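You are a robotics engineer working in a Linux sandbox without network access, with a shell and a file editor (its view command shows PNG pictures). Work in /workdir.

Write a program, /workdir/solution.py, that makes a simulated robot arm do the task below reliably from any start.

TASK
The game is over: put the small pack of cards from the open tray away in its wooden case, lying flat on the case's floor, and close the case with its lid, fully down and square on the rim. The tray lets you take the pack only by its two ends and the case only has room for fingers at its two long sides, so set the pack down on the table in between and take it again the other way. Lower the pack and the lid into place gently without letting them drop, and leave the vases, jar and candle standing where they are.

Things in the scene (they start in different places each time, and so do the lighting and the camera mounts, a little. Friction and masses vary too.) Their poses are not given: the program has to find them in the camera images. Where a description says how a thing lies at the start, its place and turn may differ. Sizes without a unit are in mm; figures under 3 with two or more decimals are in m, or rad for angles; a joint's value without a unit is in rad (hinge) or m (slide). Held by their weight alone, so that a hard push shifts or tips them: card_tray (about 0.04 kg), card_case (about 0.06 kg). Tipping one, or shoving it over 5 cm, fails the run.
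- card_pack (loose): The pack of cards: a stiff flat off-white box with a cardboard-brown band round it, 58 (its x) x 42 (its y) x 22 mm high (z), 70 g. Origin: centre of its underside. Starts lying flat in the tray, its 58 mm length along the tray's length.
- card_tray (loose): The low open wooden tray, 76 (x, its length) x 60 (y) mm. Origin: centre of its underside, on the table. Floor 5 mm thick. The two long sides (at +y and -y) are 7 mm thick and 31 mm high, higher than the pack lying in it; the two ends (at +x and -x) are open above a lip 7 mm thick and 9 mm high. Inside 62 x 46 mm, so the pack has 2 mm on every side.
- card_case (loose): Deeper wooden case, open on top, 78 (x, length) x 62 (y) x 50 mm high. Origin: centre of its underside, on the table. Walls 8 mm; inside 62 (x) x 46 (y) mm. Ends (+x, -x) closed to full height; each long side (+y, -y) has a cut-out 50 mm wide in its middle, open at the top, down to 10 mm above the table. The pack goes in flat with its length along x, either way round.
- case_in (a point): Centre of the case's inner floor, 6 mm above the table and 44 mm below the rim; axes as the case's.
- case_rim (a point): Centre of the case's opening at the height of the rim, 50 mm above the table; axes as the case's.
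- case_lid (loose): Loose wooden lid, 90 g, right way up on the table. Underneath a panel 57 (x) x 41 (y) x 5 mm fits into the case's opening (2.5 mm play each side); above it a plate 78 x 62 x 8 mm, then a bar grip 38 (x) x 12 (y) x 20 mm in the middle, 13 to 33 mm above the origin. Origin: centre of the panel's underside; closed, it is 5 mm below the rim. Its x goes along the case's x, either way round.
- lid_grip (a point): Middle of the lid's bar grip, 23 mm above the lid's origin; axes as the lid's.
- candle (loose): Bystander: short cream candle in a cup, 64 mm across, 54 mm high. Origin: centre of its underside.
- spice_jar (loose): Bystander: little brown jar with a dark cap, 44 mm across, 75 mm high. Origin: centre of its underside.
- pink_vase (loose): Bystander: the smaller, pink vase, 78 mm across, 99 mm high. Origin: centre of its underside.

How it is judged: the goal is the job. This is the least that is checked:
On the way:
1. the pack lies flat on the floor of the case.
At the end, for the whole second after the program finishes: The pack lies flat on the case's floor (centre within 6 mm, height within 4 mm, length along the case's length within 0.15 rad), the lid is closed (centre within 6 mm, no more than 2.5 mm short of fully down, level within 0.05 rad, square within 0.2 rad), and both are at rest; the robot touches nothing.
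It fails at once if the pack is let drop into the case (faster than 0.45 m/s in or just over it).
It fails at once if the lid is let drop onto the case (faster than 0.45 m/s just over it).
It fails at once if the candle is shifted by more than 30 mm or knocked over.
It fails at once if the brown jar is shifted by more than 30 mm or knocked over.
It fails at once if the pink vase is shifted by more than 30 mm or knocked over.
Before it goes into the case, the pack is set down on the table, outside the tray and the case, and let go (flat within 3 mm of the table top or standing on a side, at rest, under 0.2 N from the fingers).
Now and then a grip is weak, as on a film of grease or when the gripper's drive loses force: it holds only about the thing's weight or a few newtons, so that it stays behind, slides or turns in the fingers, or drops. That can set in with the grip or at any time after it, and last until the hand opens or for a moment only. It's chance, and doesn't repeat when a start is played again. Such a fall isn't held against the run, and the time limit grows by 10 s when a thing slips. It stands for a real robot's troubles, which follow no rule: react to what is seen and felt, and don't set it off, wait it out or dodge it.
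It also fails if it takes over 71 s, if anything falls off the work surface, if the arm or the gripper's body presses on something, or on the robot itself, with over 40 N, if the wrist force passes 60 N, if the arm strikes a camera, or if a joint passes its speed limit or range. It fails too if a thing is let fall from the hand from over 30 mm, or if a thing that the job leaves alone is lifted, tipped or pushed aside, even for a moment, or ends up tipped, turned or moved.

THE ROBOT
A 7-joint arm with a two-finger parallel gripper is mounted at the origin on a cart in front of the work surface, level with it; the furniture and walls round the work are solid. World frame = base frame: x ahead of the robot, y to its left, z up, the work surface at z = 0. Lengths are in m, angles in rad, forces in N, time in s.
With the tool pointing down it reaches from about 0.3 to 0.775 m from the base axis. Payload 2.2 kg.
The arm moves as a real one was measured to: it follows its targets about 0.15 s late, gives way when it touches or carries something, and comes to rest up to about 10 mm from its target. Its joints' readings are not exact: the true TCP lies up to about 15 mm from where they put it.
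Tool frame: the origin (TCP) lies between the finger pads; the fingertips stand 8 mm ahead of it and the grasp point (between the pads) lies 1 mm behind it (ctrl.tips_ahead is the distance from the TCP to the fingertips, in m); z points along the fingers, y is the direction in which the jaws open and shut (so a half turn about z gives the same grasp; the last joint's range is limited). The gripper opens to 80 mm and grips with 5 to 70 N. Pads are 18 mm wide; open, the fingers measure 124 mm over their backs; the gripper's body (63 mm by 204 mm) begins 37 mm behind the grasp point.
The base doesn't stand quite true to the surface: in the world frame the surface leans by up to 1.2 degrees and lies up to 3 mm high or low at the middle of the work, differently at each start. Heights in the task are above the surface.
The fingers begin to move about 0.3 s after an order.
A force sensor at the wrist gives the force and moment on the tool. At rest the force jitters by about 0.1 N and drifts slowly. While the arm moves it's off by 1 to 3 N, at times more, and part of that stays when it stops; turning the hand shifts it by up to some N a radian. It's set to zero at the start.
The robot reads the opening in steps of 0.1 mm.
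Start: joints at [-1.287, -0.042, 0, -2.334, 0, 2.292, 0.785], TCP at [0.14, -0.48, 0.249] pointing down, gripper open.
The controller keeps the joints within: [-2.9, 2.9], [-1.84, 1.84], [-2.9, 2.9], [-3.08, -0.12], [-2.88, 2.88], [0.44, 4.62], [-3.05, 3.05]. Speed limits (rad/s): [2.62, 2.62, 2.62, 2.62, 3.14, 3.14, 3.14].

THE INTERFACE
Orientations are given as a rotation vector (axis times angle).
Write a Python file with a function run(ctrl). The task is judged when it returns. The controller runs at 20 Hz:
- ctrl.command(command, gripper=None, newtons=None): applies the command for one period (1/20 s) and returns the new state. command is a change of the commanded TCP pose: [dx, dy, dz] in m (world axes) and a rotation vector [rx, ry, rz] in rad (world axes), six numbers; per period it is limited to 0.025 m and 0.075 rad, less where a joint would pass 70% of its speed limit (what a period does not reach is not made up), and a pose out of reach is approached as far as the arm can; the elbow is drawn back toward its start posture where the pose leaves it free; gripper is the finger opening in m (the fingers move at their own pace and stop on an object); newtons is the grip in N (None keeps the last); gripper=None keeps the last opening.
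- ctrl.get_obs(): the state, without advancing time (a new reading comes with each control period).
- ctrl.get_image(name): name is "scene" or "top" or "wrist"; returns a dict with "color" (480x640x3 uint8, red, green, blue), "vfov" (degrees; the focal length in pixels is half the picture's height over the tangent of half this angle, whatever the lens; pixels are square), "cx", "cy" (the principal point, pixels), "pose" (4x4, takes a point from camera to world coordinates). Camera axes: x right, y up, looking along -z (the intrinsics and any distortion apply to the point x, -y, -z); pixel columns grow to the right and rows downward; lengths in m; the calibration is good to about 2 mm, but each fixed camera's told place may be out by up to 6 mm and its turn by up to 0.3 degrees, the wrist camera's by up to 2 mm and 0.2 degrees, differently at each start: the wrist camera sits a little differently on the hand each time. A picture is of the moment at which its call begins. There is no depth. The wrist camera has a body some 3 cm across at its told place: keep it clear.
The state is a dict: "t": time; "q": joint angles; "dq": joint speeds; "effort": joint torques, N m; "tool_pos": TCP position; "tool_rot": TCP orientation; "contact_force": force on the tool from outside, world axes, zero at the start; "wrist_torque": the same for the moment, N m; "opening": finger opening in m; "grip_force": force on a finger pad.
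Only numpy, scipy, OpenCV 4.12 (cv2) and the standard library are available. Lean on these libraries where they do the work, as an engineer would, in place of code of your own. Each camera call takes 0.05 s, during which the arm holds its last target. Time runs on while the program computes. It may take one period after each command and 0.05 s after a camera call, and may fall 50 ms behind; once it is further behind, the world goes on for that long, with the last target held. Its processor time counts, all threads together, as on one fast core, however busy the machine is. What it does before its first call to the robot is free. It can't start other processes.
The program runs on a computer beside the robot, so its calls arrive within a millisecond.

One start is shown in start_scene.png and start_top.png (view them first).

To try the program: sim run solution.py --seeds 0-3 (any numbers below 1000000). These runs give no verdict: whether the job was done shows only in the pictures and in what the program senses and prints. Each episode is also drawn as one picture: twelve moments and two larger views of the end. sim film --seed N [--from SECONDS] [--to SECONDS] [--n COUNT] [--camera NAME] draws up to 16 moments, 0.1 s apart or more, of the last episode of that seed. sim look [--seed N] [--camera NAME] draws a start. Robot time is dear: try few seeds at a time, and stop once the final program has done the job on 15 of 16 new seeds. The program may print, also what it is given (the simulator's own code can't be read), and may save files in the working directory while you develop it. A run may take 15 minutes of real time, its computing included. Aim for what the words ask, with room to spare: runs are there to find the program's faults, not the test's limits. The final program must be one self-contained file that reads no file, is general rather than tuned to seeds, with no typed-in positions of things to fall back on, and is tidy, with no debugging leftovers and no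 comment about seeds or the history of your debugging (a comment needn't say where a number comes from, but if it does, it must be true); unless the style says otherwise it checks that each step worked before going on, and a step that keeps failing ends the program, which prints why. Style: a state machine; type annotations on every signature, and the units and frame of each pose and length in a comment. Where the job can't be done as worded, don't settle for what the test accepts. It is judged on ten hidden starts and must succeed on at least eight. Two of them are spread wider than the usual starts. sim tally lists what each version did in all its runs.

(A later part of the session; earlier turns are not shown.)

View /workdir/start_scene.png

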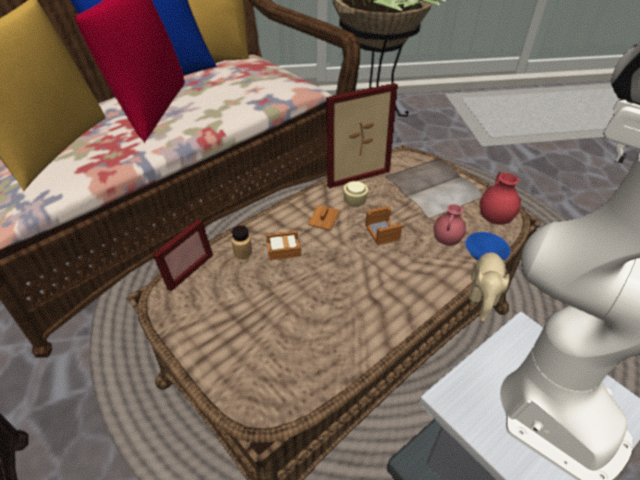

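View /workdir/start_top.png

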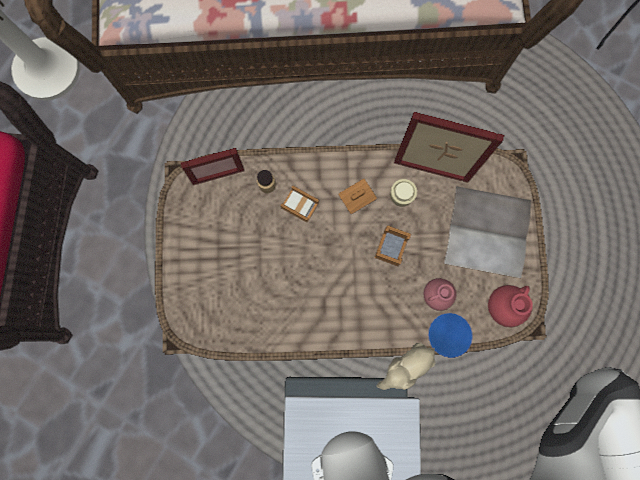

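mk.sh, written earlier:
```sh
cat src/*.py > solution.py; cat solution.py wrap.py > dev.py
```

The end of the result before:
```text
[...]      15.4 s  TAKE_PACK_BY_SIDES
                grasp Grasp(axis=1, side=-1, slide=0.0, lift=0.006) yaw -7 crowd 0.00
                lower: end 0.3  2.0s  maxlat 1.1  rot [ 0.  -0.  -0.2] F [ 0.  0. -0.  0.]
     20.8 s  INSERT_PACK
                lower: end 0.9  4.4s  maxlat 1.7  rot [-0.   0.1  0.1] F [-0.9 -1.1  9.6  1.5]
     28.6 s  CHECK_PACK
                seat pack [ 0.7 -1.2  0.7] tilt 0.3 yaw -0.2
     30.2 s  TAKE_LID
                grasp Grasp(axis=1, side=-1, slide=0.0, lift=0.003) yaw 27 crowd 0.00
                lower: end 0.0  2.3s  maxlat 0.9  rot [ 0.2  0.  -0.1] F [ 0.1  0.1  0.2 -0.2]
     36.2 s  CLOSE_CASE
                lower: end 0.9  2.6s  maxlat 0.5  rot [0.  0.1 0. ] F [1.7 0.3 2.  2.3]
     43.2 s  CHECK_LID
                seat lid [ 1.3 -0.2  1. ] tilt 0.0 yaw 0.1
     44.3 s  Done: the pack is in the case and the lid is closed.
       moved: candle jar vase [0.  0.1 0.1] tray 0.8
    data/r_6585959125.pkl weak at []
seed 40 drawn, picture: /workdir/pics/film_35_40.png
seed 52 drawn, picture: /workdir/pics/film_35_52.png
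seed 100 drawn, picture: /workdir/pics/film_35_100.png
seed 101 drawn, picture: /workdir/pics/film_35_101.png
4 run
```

```bash
cd /workdir && cat src/a_head.py src/b_models.py src/c_vision.py
```

```bash
cd /workdir && cat src/d_scene.py src/e_arm.py
```

```bash
cd /workdir && cat src/f_plan.py; cat mk.sh wrap.py ed.py; sim tally
```

```bash
cd /workdir && cat src/g_job.py
```

```text
"""Move a pack of cards from its tray into its case, then close the case with its lid.

The top camera finds everything roughly. The wrist camera then measures each thing from close
by, by fitting the outline of its model to the picture. A held thing and its destination are
measured in the same picture, so the errors of the arm and of the camera mount cancel.

Conventions: lengths in m, angles in rad, forces in N, times in s. A pose is a 4x4 matrix that
takes points from a thing's own frame to the world (base) frame, unless a comment names another
frame. A yaw is the heading of a frame's x axis about the world's z axis.
"""
from __future__ import annotations

import itertools
from collections import Counter, deque
from collections.abc import Callable, Iterator, Sequence
from contextlib import suppress
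from dataclasses import dataclass, replace
from enum import Enum, IntEnum, auto
from typing import Any

import cv2
import numpy as np
from scipy.optimize import least_squares
from scipy.spatial.transform import Rotation

Array = np.ndarray
MM = 1e-3  # m
UP = np.array([0.0, 0.0, 1.0])  # world frame
REACH = (0.30, 0.775)  # m from the base axis, tool pointing down


# ---------------------------------------------------------------------------------- geometry

def make_pose(position: Sequence[float], rotvec: Sequence[float] = (0.0, 0.0, 0.0)) -> Array:
    """Pose from a position (m) and a rotation vector (rad), both in the parent frame."""
    pose = np.eye(4)
    pose[:3, :3] = Rotation.from_rotvec(rotvec).as_matrix()
    pose[:3, 3] = position
    return pose


def hand_pose(position: Sequence[float], yaw: float) -> Array:
    """Pose of the tool pointing straight down, TCP at `position` (m, world), turned to `yaw`."""
    return make_pose(position, yaw * UP) @ np.diag([1.0, -1.0, -1.0, 1.0])


def transform(pose: Array, points: Array) -> Array:
    """Points (m, the pose's own frame) expressed in the pose's parent frame."""
    return points @ pose[:3, :3].T + pose[:3, 3]


def displaced(pose: Array, step: Array) -> Array:
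    """`pose` shifted by step[:3] (m) and turned on the spot by step[3:] (rad), world axes."""
    result = make_pose(pose[:3, 3] + step[:3], step[3:])
    result[:3, :3] = result[:3, :3] @ pose[:3, :3]
    return result


def difference(goal: Array, start: Array) -> Array:
    """The step (m and rad, world axes) that displaces pose `start` onto pose `goal`."""
    turn = Rotation.from_matrix(goal[:3, :3] @ start[:3, :3].T).as_rotvec()
    return np.concatenate([goal[:3, 3] - start[:3, 3], turn])


def raised(pose: Array, height: float) -> Array:
    """`pose` moved up by `height` (m, world z)."""
    return make_pose(height * UP) @ pose


def yaw_of(pose: Array) -> float:
    """Yaw (rad) of a pose."""
    return float(np.arctan2(pose[1, 0], pose[0, 0]))


def tilt_of(pose: Array) -> float:
    """Angle (rad) between a pose's z axis and its parent's, whichever way up."""
    return float(np.arccos(min(1.0, abs(pose[2, 2]))))


def wrap(angle: Any, period: float = 2 * np.pi) -> Any:
    """An angle or array of angles (rad) brought within half a period of zero."""
    return (angle + period / 2) % period - period / 2


def unit(vectors: Array) -> Array:
    """Vectors scaled to length one along the last axis."""
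    return vectors / np.maximum(np.linalg.norm(vectors, axis=-1, keepdims=True), 1e-12)


# ------------------------------------------------------------------------------------ models

class Material(IntEnum):
    TABLE = 0
    WOOD = 1
    FELT = 2
    PAPER = 3
    BAND = 4
    ROBOT = 5


# Warmth, log(red / blue), of each material less the table's. Unlike brightness it hardly
# changes with shading or with the table's pattern.
WARMTH = np.array([0.0, 0.48, -0.31, -0.21, 0.27, 0.0])
WARMTH_PLAY = np.array([0.05, 0.28, 0.12, 0.08, 0.15, 0.0])  # lamps and lens haze change it
COLOUR_CLASS = np.array([0, 1, 2, 3, 1, 0])  # of each material: none, brown, grey or white


@dataclass(frozen=True)
class Block:
    """A box in its thing's frame; ranges and edge radius in mm. Radius 0 marks a facing."""
    x: tuple[float, float]
    y: tuple[float, float]
    z: tuple[float, float]
    material: Material = Material.WOOD
    radius: float = 1.5


class Shape:
    """A thing made of blocks, with sample points along their edges (m, the thing's frame)."""

    def __init__(self, name: str, blocks: Sequence[Block]) -> None:
        self.name = name
        self.low = np.array([[b.x[0], b.y[0], b.z[0]] for b in blocks]) * MM
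        self.high = np.array([[b.x[1], b.y[1], b.z[1]] for b in blocks]) * MM
        self.materials = np.array([b.material for b in blocks])
        self.centre = (self.low.min(0) + self.high.max(0)) / 2
        self.corners = np.array([corner for low, high in zip(self.low, self.high)
                                 for corner in itertools.product(*zip(low, high))])
        samples = [sample for block, low, high in zip(blocks, self.low, self.high)
                   if block.material != Material.ROBOT
                   for sample in self._edge_samples(low, high, block.radius * MM)]
        if samples:
            self.points, self.face_a, self.face_b, self.radii = map(np.array, zip(*samples))

    @staticmethod
    def _edge_samples(low: Array, high: Array, radius: float) -> Iterator[tuple]:
        """Point on the axis of a rounded edge (m), the normals of its two faces, its radius."""
        bounds = {-1: low + radius, 1: high - radius}
        for along, sign_a, sign_b in itertools.product(range(3), (-1, 1), (-1, 1)):
            a, b = (along + 1) % 3, (along + 2) % 3
            count = int((bounds[1][along] - bounds[-1][along]) / (2.5 * MM))
            for place in np.linspace(bounds[-1][along], bounds[1][along], count + 2)[1:-1]:
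                point = np.empty(3)
                point[[along, a, b]] = place, bounds[sign_a][a], bounds[sign_b][b]
                yield point, sign_a * np.eye(3)[a], sign_b * np.eye(3)[b], radius


@dataclass
class Body:
    shape: Shape
    pose: Array  # world frame

    @property
    def centre(self) -> Array:
        """Middle of the thing (m, world)."""
        return transform(self.pose, self.shape.centre)

    @property
    def corners(self) -> Array:
        """Corners of all its blocks (m, world)."""
        return transform(self.pose, self.shape.corners)


PACK = Shape("pack", [
    Block((-29, 29), (-21, 21), (0, 22), Material.PAPER, 1.0),
    Block((-1, 13), (-21.1, 21.1), (-0.1, 22.1), Material.BAND, 0.0)])
TRAY = Shape("tray", [
    Block((-31, 31), (-23, 23), (4.5, 5), Material.FELT, 0.0),
    Block((-38, 38), (23, 30), (0, 31)), Block((-38, 38), (-30, -23), (0, 31)),
    Block((31, 38), (-30, 30), (0, 9)), Block((-38, -31), (-30, 30), (0, 9))])
CASE = Shape("case", [
    Block((-31, 31), (-23, 23), (5.5, 6.3), Material.FELT, 0.0),
    Block((31, 39), (-31, 31), (0, 50)), Block((-39, -31), (-31, 31), (0, 50)),
    Block((-39, 39), (23, 31), (0, 10)), Block((-39, 39), (-31, -23), (0, 10)),
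    *(Block(x, y, (0, 50)) for x in ((25, 39), (-39, -25)) for y in ((23, 31), (-31, -23)))])
LID = Shape("lid", [
    Block((-28.5, 28.5), (-20.5, 20.5), (0, 6), radius=1.0),
    Block((-39, 39), (-31, 31), (5, 13), radius=2.5),
    Block((-19, 19), (-6, 6), (10, 33), radius=4.0)])

TRAY_FLOOR = 5 * MM  # above the tray's origin
CASE_FLOOR = 6 * MM  # above the case's origin
CASE_RIM = 50 * MM  # above the case's origin
LID_CLOSED = 45 * MM  # the closed lid's origin above the case's


def gripper_shape(opening: float) -> Shape:
    """What the gripper may hide from a camera (tool frame), the jaws `opening` (m) apart."""
    gap = opening / MM / 2
    blocks = [Block((-22, 22), (-104, 104), (-75, -36), Material.ROBOT)]
    for side in (-1, 1):
        for inner, outer, z in ((gap - 2, gap + 19, (-14, 11)), (gap, gap + 32, (-40, -8))):
            y = (min(side * inner, side * outer), max(side * inner, side * outer))
            blocks.append(Block((-13, 13), y, z, Material.ROBOT))
    return Shape("gripper", blocks)


# ------------------------------------------------------------------------------------ vision

class View:
    """A picture with its pinhole model and its colour channels relative to the table's."""

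    def __init__(self, image: dict[str, Any], gripper: Body | None = None) -> None:
        self.colour = image["color"].astype(np.float32)
        self.pose = np.asarray(image["pose"])  # camera to world
        self.eye = self.pose[:3, 3]  # m, world
        self.size = np.array(self.colour.shape[1::-1])  # pixels, width and height
        self.focal = self.size[1] / 2 / np.tan(np.radians(image["vfov"]) / 2)  # pixels
        self.principal = np.array([image["cx"], image["cy"]])  # pixels
        self.occluders = [gripper] if gripper else []
        red, green, blue = cv2.split(cv2.log(cv2.GaussianBlur(self.colour, (3, 3), 0.6) + 3))
        self.warmth, self.greenness, self.brightness = red - blue, green - (red + blue) / 2, green
        table = self._table_pixels()
        for channel in (self.warmth, self.greenness, self.brightness):
            channel -= np.median(channel[::4, ::4][table])

    def _table_pixels(self) -> Array:
        """Mask, over every fourth pixel, of the commonest warm colour in front of the robot."""
        rows, columns = np.mgrid[0:self.size[1]:4, 0:self.size[0]:4]
        ground = self.on_plane(np.stack([columns, rows], -1), 0.0)  # m, world
        warmth = self.warmth[::4, ::4]
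        ahead = (ground[..., 0] > REACH[0]) & (np.linalg.norm(ground, axis=-1) < REACH[1])
        votes, edges = np.histogram(warmth[ahead], bins=25, range=(0.1, 0.6))
        mode = edges[np.convolve(votes, [1, 2, 1], "same").argmax()] + 0.01
        table = ahead & (np.abs(warmth - mode) < 0.06)
        return table if table.any() else np.ones_like(table)

    def project(self, points: Array) -> Array:
        """Pixels at which points (m, world) appear."""
        local = (points - self.eye) @ self.pose[:3, :3]
        return self.principal + self.focal * local[..., :2] * (1, -1) / -local[..., 2:]

    def rays(self, pixels: Array) -> Array:
        """Unit directions (world) through pixels."""
        flat = (pixels - self.principal) * (1, -1) / self.focal
        return unit(np.concatenate([flat, -np.ones_like(flat[..., :1])], -1) @ self.pose[:3, :3].T)

    def on_plane(self, pixels: Array, height: float) -> Array:
        """Points (m, world) seen at pixels, taken to lie at z = `height` (m)."""
        rays = self.rays(pixels)
        return self.eye + rays * (height - self.eye[2]) / np.minimum(rays[..., 2:], -1e-3)

    def contains(self, pixels: Array, border: float = 0.0) -> Array:
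        """Whether pixels lie at least `border` pixels inside the picture."""
        return ((pixels >= border) & (pixels <= self.size - 1 - border)).all(-1)

    def cast(self, pixels: Array, bodies: Sequence[Body],
             occlude: bool = True) -> tuple[Array, Array]:
        """Material expected at each of n pixels, and its distance (m) from the camera."""
        rays = self.rays(pixels)
        material, distance = np.zeros(len(rays), int), np.full(len(rays), np.inf)
        for body in [*bodies, *self.occluders] if occlude else bodies:
            eye = (self.eye - body.pose[:3, 3]) @ body.pose[:3, :3]  # m, the body's frame
            inverse = 1 / ((rays @ body.pose[:3, :3]).T + 1e-12)
            low = (body.shape.low - eye)[..., None] * inverse
            high = (body.shape.high - eye)[..., None] * inverse
            entry, leave = np.minimum(low, high).max(1), np.maximum(low, high).min(1)
            entry[(entry > leave) | (entry < 0)] = np.inf
            nearest = entry.min(0)
            material = np.where(nearest < distance, body.shape.materials[entry.argmin(0)], material)
            distance = np.minimum(distance, nearest)
        return material, distance


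def sample(channel: Array, pixels: Array) -> Array:
    """A picture interpolated at a two-dimensional array of pixels."""
    return cv2.remap(channel, pixels.astype(np.float32), None, cv2.INTER_LINEAR,
                     borderMode=cv2.BORDER_REPLICATE)


def ramp(values: Array, zero: float, one: float) -> Array:
    """A soft threshold: 0 at `zero` and 1 at `one`."""
    return np.clip((values - zero) / (one - zero), 0, 1).astype(np.float32)


@dataclass
class Outline:
    """Points of a body's visible edges across which its colour should change."""
    points: Array  # m, the body's frame
    pixels: Array
    normals: Array  # unit vectors in the picture
    behind: Array  # material expected against the normal
    ahead: Array  # material expected along the normal
    top: Array  # whether the pack's white top lies against the normal
    flank: Array  # whether another of its white faces does
    crease: Array  # whether the point lies between the pack's top and one of its flanks


def outline(view: View, body: Body, others: Sequence[Body]) -> Outline:
    """The edges of `body` that `view` should show, given the `others` in the scene."""
    shape = body.shape
    sight = transform(np.linalg.inv(body.pose), view.eye) - shape.points  # m, the body's frame
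    faces = np.stack([shape.face_a, shape.face_b])
    facing = (faces * sight).sum(2) > 0
    upward = facing & (faces @ body.pose[2, :3] > 0.9)
    paper = (shape.radii > 0) & (shape is PACK)
    crease = paper & facing.all(0) & upward.any(0)
    keep = crease | np.where(shape.radii > 0, facing[0] != facing[1], facing.any(0))
    faces, upward, paper, crease = faces[:, keep], upward[:, keep], paper[keep], crease[keep]
    radii, along = shape.radii[keep, None], np.cross(*faces)
    # `outward` leads across the edge: off the body, or at a crease from the top to the flank.
    outward = unit(np.cross(along, sight[keep]))
    away = faces.sum(0) - 2 * (crease[:, None] * upward[..., None] * faces).sum(0)
    outward *= np.sign((outward * away).sum(1, keepdims=True))
    # On a rounded crease the top's light reaches most of the way round to the flank.
    bulge = np.where(crease[:, None], unit(faces.sum(0) + 0.6 * away), outward)
    points = shape.points[keep] + radii * bulge
    pixels, on_edge, off_edge = (view.project(transform(body.pose, points + MM * direction))
                                 for direction in (0, along, outward))
    normals = unit(on_edge - pixels)[:, ::-1] * (1, -1)
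    normals *= np.sign((normals * (off_edge - pixels)).sum(1, keepdims=True))
    distance = np.linalg.norm(transform(body.pose, points) - view.eye, axis=1)
    # The blocks are cast with sharp edges, which stand out beyond the rounded ones.
    step = np.clip(1.5 * MM * view.focal / distance, 1.0, 3.5)[:, None]  # pixels
    beyond = step + 0.42 * radii * view.focal / distance[:, None]
    probes = np.concatenate([pixels - step * normals, pixels, pixels + beyond * normals])
    materials, depths = (a.reshape(3, -1) for a in view.cast(probes, [body, *others]))
    behind, _, ahead = materials
    paper &= behind == Material.PAPER
    top = paper & upward.any(0)
    contrast = ((COLOUR_CLASS[behind] != COLOUR_CLASS[ahead])
                & (np.abs(WARMTH[behind] - WARMTH[ahead]) > 0.15))
    seen = (view.contains(pixels, 5) & (depths[1] > distance - 2.5 * radii[:, 0] - MM)
            & (materials != Material.ROBOT).all(0)
            & np.where(crease, paper & (ahead == Material.PAPER),
                       contrast | top & (ahead == Material.FELT)))
    fields = (points, pixels, normals, behind, ahead, top, paper & ~top, crease)
    return Outline(*(field[seen] for field in fields))


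def find_edges(view: View, line: Outline, span: int) -> tuple[Array, Array]:
    """Offset (pixels, up to `span` along each normal) of the real edge, and whether found."""
    across = 1.5 * line.normals[:, None, ::-1] * (1, -1)

    def scan(channel: Array, offsets: Array) -> Array:
        """A channel at offsets (pixels) along each normal, averaged along the edge."""
        track = line.pixels[:, None] + offsets[..., None] * line.normals[:, None]
        return sum(sample(channel, track + k * across) for k in (-1, 0, 1)) / 3

    def sides(channel: Array) -> tuple[Array, Array]:
        """A channel just behind and just ahead of every candidate offset."""
        values = scan(channel, np.arange(-span - 3, span + 4))
        means = (values[:, :-2] + values[:, 1:-1] + values[:, 2:]) / 3
        return means[:, :-4], means[:, 4:]

    behind, ahead = sides(view.warmth)
    expected = WARMTH[line.ahead] - WARMTH[line.behind]
    score = (ahead - behind) / np.where(np.abs(expected) > 0.15, expected, np.inf)[:, None]
    for warmth, material in ((behind, line.behind[:, None]), (ahead, line.ahead[:, None])):
        score -= 4 * np.maximum(np.abs(warmth - WARMTH[material]) - WARMTH_PLAY[material], 0)
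    if line.top.any() or line.flank.any():
        # The pack's top is told from felt by being bright. Its flanks take on the colour of
        # whichever lamp lights them, so any sharp change of colour serves as their edge.
        inside, outside = sides(view.brightness)
        dim = ramp(inside, 0.22, 0.08)
        change = np.linalg.norm([(ahead - behind) / 0.2, (outside - inside) / 0.4,
                                 np.subtract(*sides(view.greenness)) / 0.07], axis=0)
        sharp = np.tanh(change) * dim * ramp(behind, 0.2, 0.1)
        # A crease is a lasting step in brightness, unlike the thin dark line of the box's flap.
        beyond = scan(view.brightness, np.arange(2 - span, span + 8))
        brightest = np.lib.stride_tricks.sliding_window_view(beyond, 6, axis=1).max(2)
        drop = inside - np.where(line.crease[:, None], np.maximum(outside, brightest), outside)
        lit = np.maximum(score, np.tanh(drop / 0.5)) - dim
        score = np.where(line.top[:, None], lit, np.maximum(score, line.flank[:, None] * sharp))
    score -= 0.2 * np.linspace(-1, 1, 2 * span + 1) ** 2
    # The fine position comes from how much of the plain side's colour each pixel holds. The other
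    # side, the wooden one or else the body's own, darkens toward its rounded edge.
    direction = np.where(line.ahead == Material.WOOD, -1, 1)
    offsets = (score.argmax(1) - span)[:, None] + direction[:, None] * np.arange(-2.5, 3.0, 0.5)
    colour = scan(view.colour, offsets)
    shaded, change = colour[:, :1], colour[:, -1:] - colour[:, :1]
    hue = change - (change * unit(shaded)).sum(2, keepdims=True) * unit(shaded)
    axis = np.where(np.linalg.norm(hue, axis=2, keepdims=True) > 7, hue, change)
    share = ((colour - shaded) * axis).sum(2) / np.maximum((axis * axis).sum(2), 1e-6)
    width = np.trapezoid(np.clip(share, -0.2, 1.2), dx=0.5, axis=1)  # pixels of the plain side
    return offsets[:, -1] - direction * width, score.max(1) > 0.3


@dataclass
class Fit:
    body: Body
    support: float  # share of the expected outline that the picture confirms
    count: int  # confirmed outline points

    @property
    def good(self) -> bool:
        return self.support > 0.6 and self.count >= 15


def fit_outline(view: View, guess: Body, others: Sequence[Body], spread: Array,
                spans: Sequence[int] = (10, 5, 3)) -> Fit:
    """Fit a body's outline to a picture, searching `spans` pixels in successive rounds.

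    `spread` is the guess's standard deviation: three shifts (m) and three turns (rad), world axes.
    """
    step, body, support, count = np.zeros(6), guess, 0.0, 0
    for span in spans:
        line = outline(view, body, others)
        if len(line.points) < 8:
            return Fit(guess, 0.0, 0)
        offsets, found = find_edges(view, line, span)
        points, normals = line.points[found], line.normals[found]
        edges = line.pixels[found] + offsets[found, None] * normals
        scale = span / 5  # pixels; greater misses count as outliers

        def misses(trial: Array) -> Array:
            pixels = view.project(transform(displaced(guess.pose, trial * spread), points))
            return ((pixels - edges) * normals).sum(1)

        def residuals(trial: Array) -> Array:
            miss = misses(trial) / scale
            return np.concatenate([np.sign(miss) * np.sqrt(np.log1p(miss ** 2)), trial])

        step = least_squares(residuals, step, method="lm", xtol=1e-3, ftol=1e-3, max_nfev=60).x
        body = Body(guess.shape, displaced(guess.pose, step * spread))
        count = int((np.abs(misses(step)) < 1.3).sum())
        support = count / max((found | ~line.crease).sum(), 1)  # even light hides creases
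    return Fit(body, support, count)


def level_grid(centre: Array, cells: int, pitch: float) -> Array:
    """Points (m, world) of a level square grid reaching `cells` steps of `pitch` (m) each way."""
    ticks = np.arange(-cells, cells + 1) * pitch
    return centre + np.stack([*np.meshgrid(ticks, ticks), np.zeros((len(ticks),) * 2)], -1)


def colour_classes(view: View, pixels: Array) -> Array:
    """How brown, how grey and how white (each 0 to 1) a two-dimensional array of pixels is."""
    warmth, greenness, brightness = (
        sample(channel, pixels) for channel in (view.warmth, view.greenness, view.brightness))
    cool, bright = ramp(warmth, -0.06, -0.15), ramp(brightness, 0.05, 0.25)
    return np.dstack([ramp(warmth, 0.1, 0.3) * ramp(greenness, -0.14, -0.08),
                      cool * (1 - bright), cool * bright])


def explained_area(view: View, body: Body, others: Sequence[Body]) -> float:
    """Area (square pixels) that looks more as expected with a body in the scene than without."""
    corners = view.project(body.corners)
    low, high = np.clip([corners.min(0), corners.max(0)], 0, view.size - 1)
    pixels = np.stack(np.meshgrid(*np.linspace(low, high, 32).T), -1)
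    brown, grey, white = colour_classes(view, pixels).reshape(-1, 3).T
    # The pack's shaded faces look grey.
    likeness = np.array([1 - brown - grey - white, brown, grey, white + 0.8 * grey])
    present, absent = (COLOUR_CLASS[view.cast(pixels.reshape(-1, 2), bodies)[0]]
                       for bodies in ([body, *others], others))
    return float((present.choose(likeness) - absent.choose(likeness)).mean() * np.prod(high - low))


def search(view: View, group: Sequence[Body], others: Sequence[Body], radius: float,
           turns: Sequence[float] = (0.0,), pitch: float = 2 * MM) -> tuple[list[Body], float]:
    """Slide a group of bodies up to `radius` (m) and turn it by `turns` (rad) to match a picture.

    Returns the group where its colours match best, and a score that is 1 for a perfect match.
    """
    centre = group[0].centre
    half, margin = round(60 * MM / pitch), round(radius / pitch)  # cells
    grid = level_grid(centre, half + margin, pitch)
    pixels = view.project(grid)
    seen = colour_classes(view, pixels)
    if others or view.occluders:
        # Colours that the others account for are no evidence, and the gripper hides things.
        known = view.cast(pixels[::2, ::2].reshape(-1, 2), others)[0]
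        known = known.reshape(half + margin + 1, -1).repeat(2, 0).repeat(2, 1)[:-1, :-1]
        seen -= COLOUR_CLASS[known][..., None] == (1, 2, 3)
        seen[known == Material.ROBOT] = 0
    seen[~view.contains(pixels)] = 0
    radii = np.linalg.norm(grid[half:-half, half:-half, :2], axis=-1)
    out_of_reach = (radii < REACH[0] - 0.05) | (radii > REACH[1] + 0.05)
    inner = pixels[margin:-margin, margin:-margin]
    border = np.ones((2 * round(8 * MM / pitch) + 1,) * 2, np.uint8)
    best, best_score = list(group), -np.inf
    for turn in turns:
        spin = make_pose(centre, turn * UP) @ make_pose(-centre)
        turned = [Body(body.shape, spin @ body.pose) for body in group]
        material = view.cast(inner.reshape(-1, 2), turned, occlude=False)[0]
        classes = COLOUR_CLASS[material].reshape(inner.shape[:2])
        region = cv2.dilate((classes > 0).astype(np.uint8), border)
        template = np.dstack([np.where(classes == k, 1, -0.7) * region for k in (1, 2, 3)])
        match = cv2.matchTemplate(seen, template.astype(np.float32), cv2.TM_CCORR)
        match[out_of_reach] = -np.inf
        _, peak, _, place = cv2.minMaxLoc(match)
        score = peak / max(np.count_nonzero(classes), 1)
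        if score > best_score:
            shift = make_pose([*(np.array(place) - margin) * pitch, 0.0])
            best, best_score = [Body(body.shape, shift @ body.pose) for body in turned], score
    return best, best_score
```

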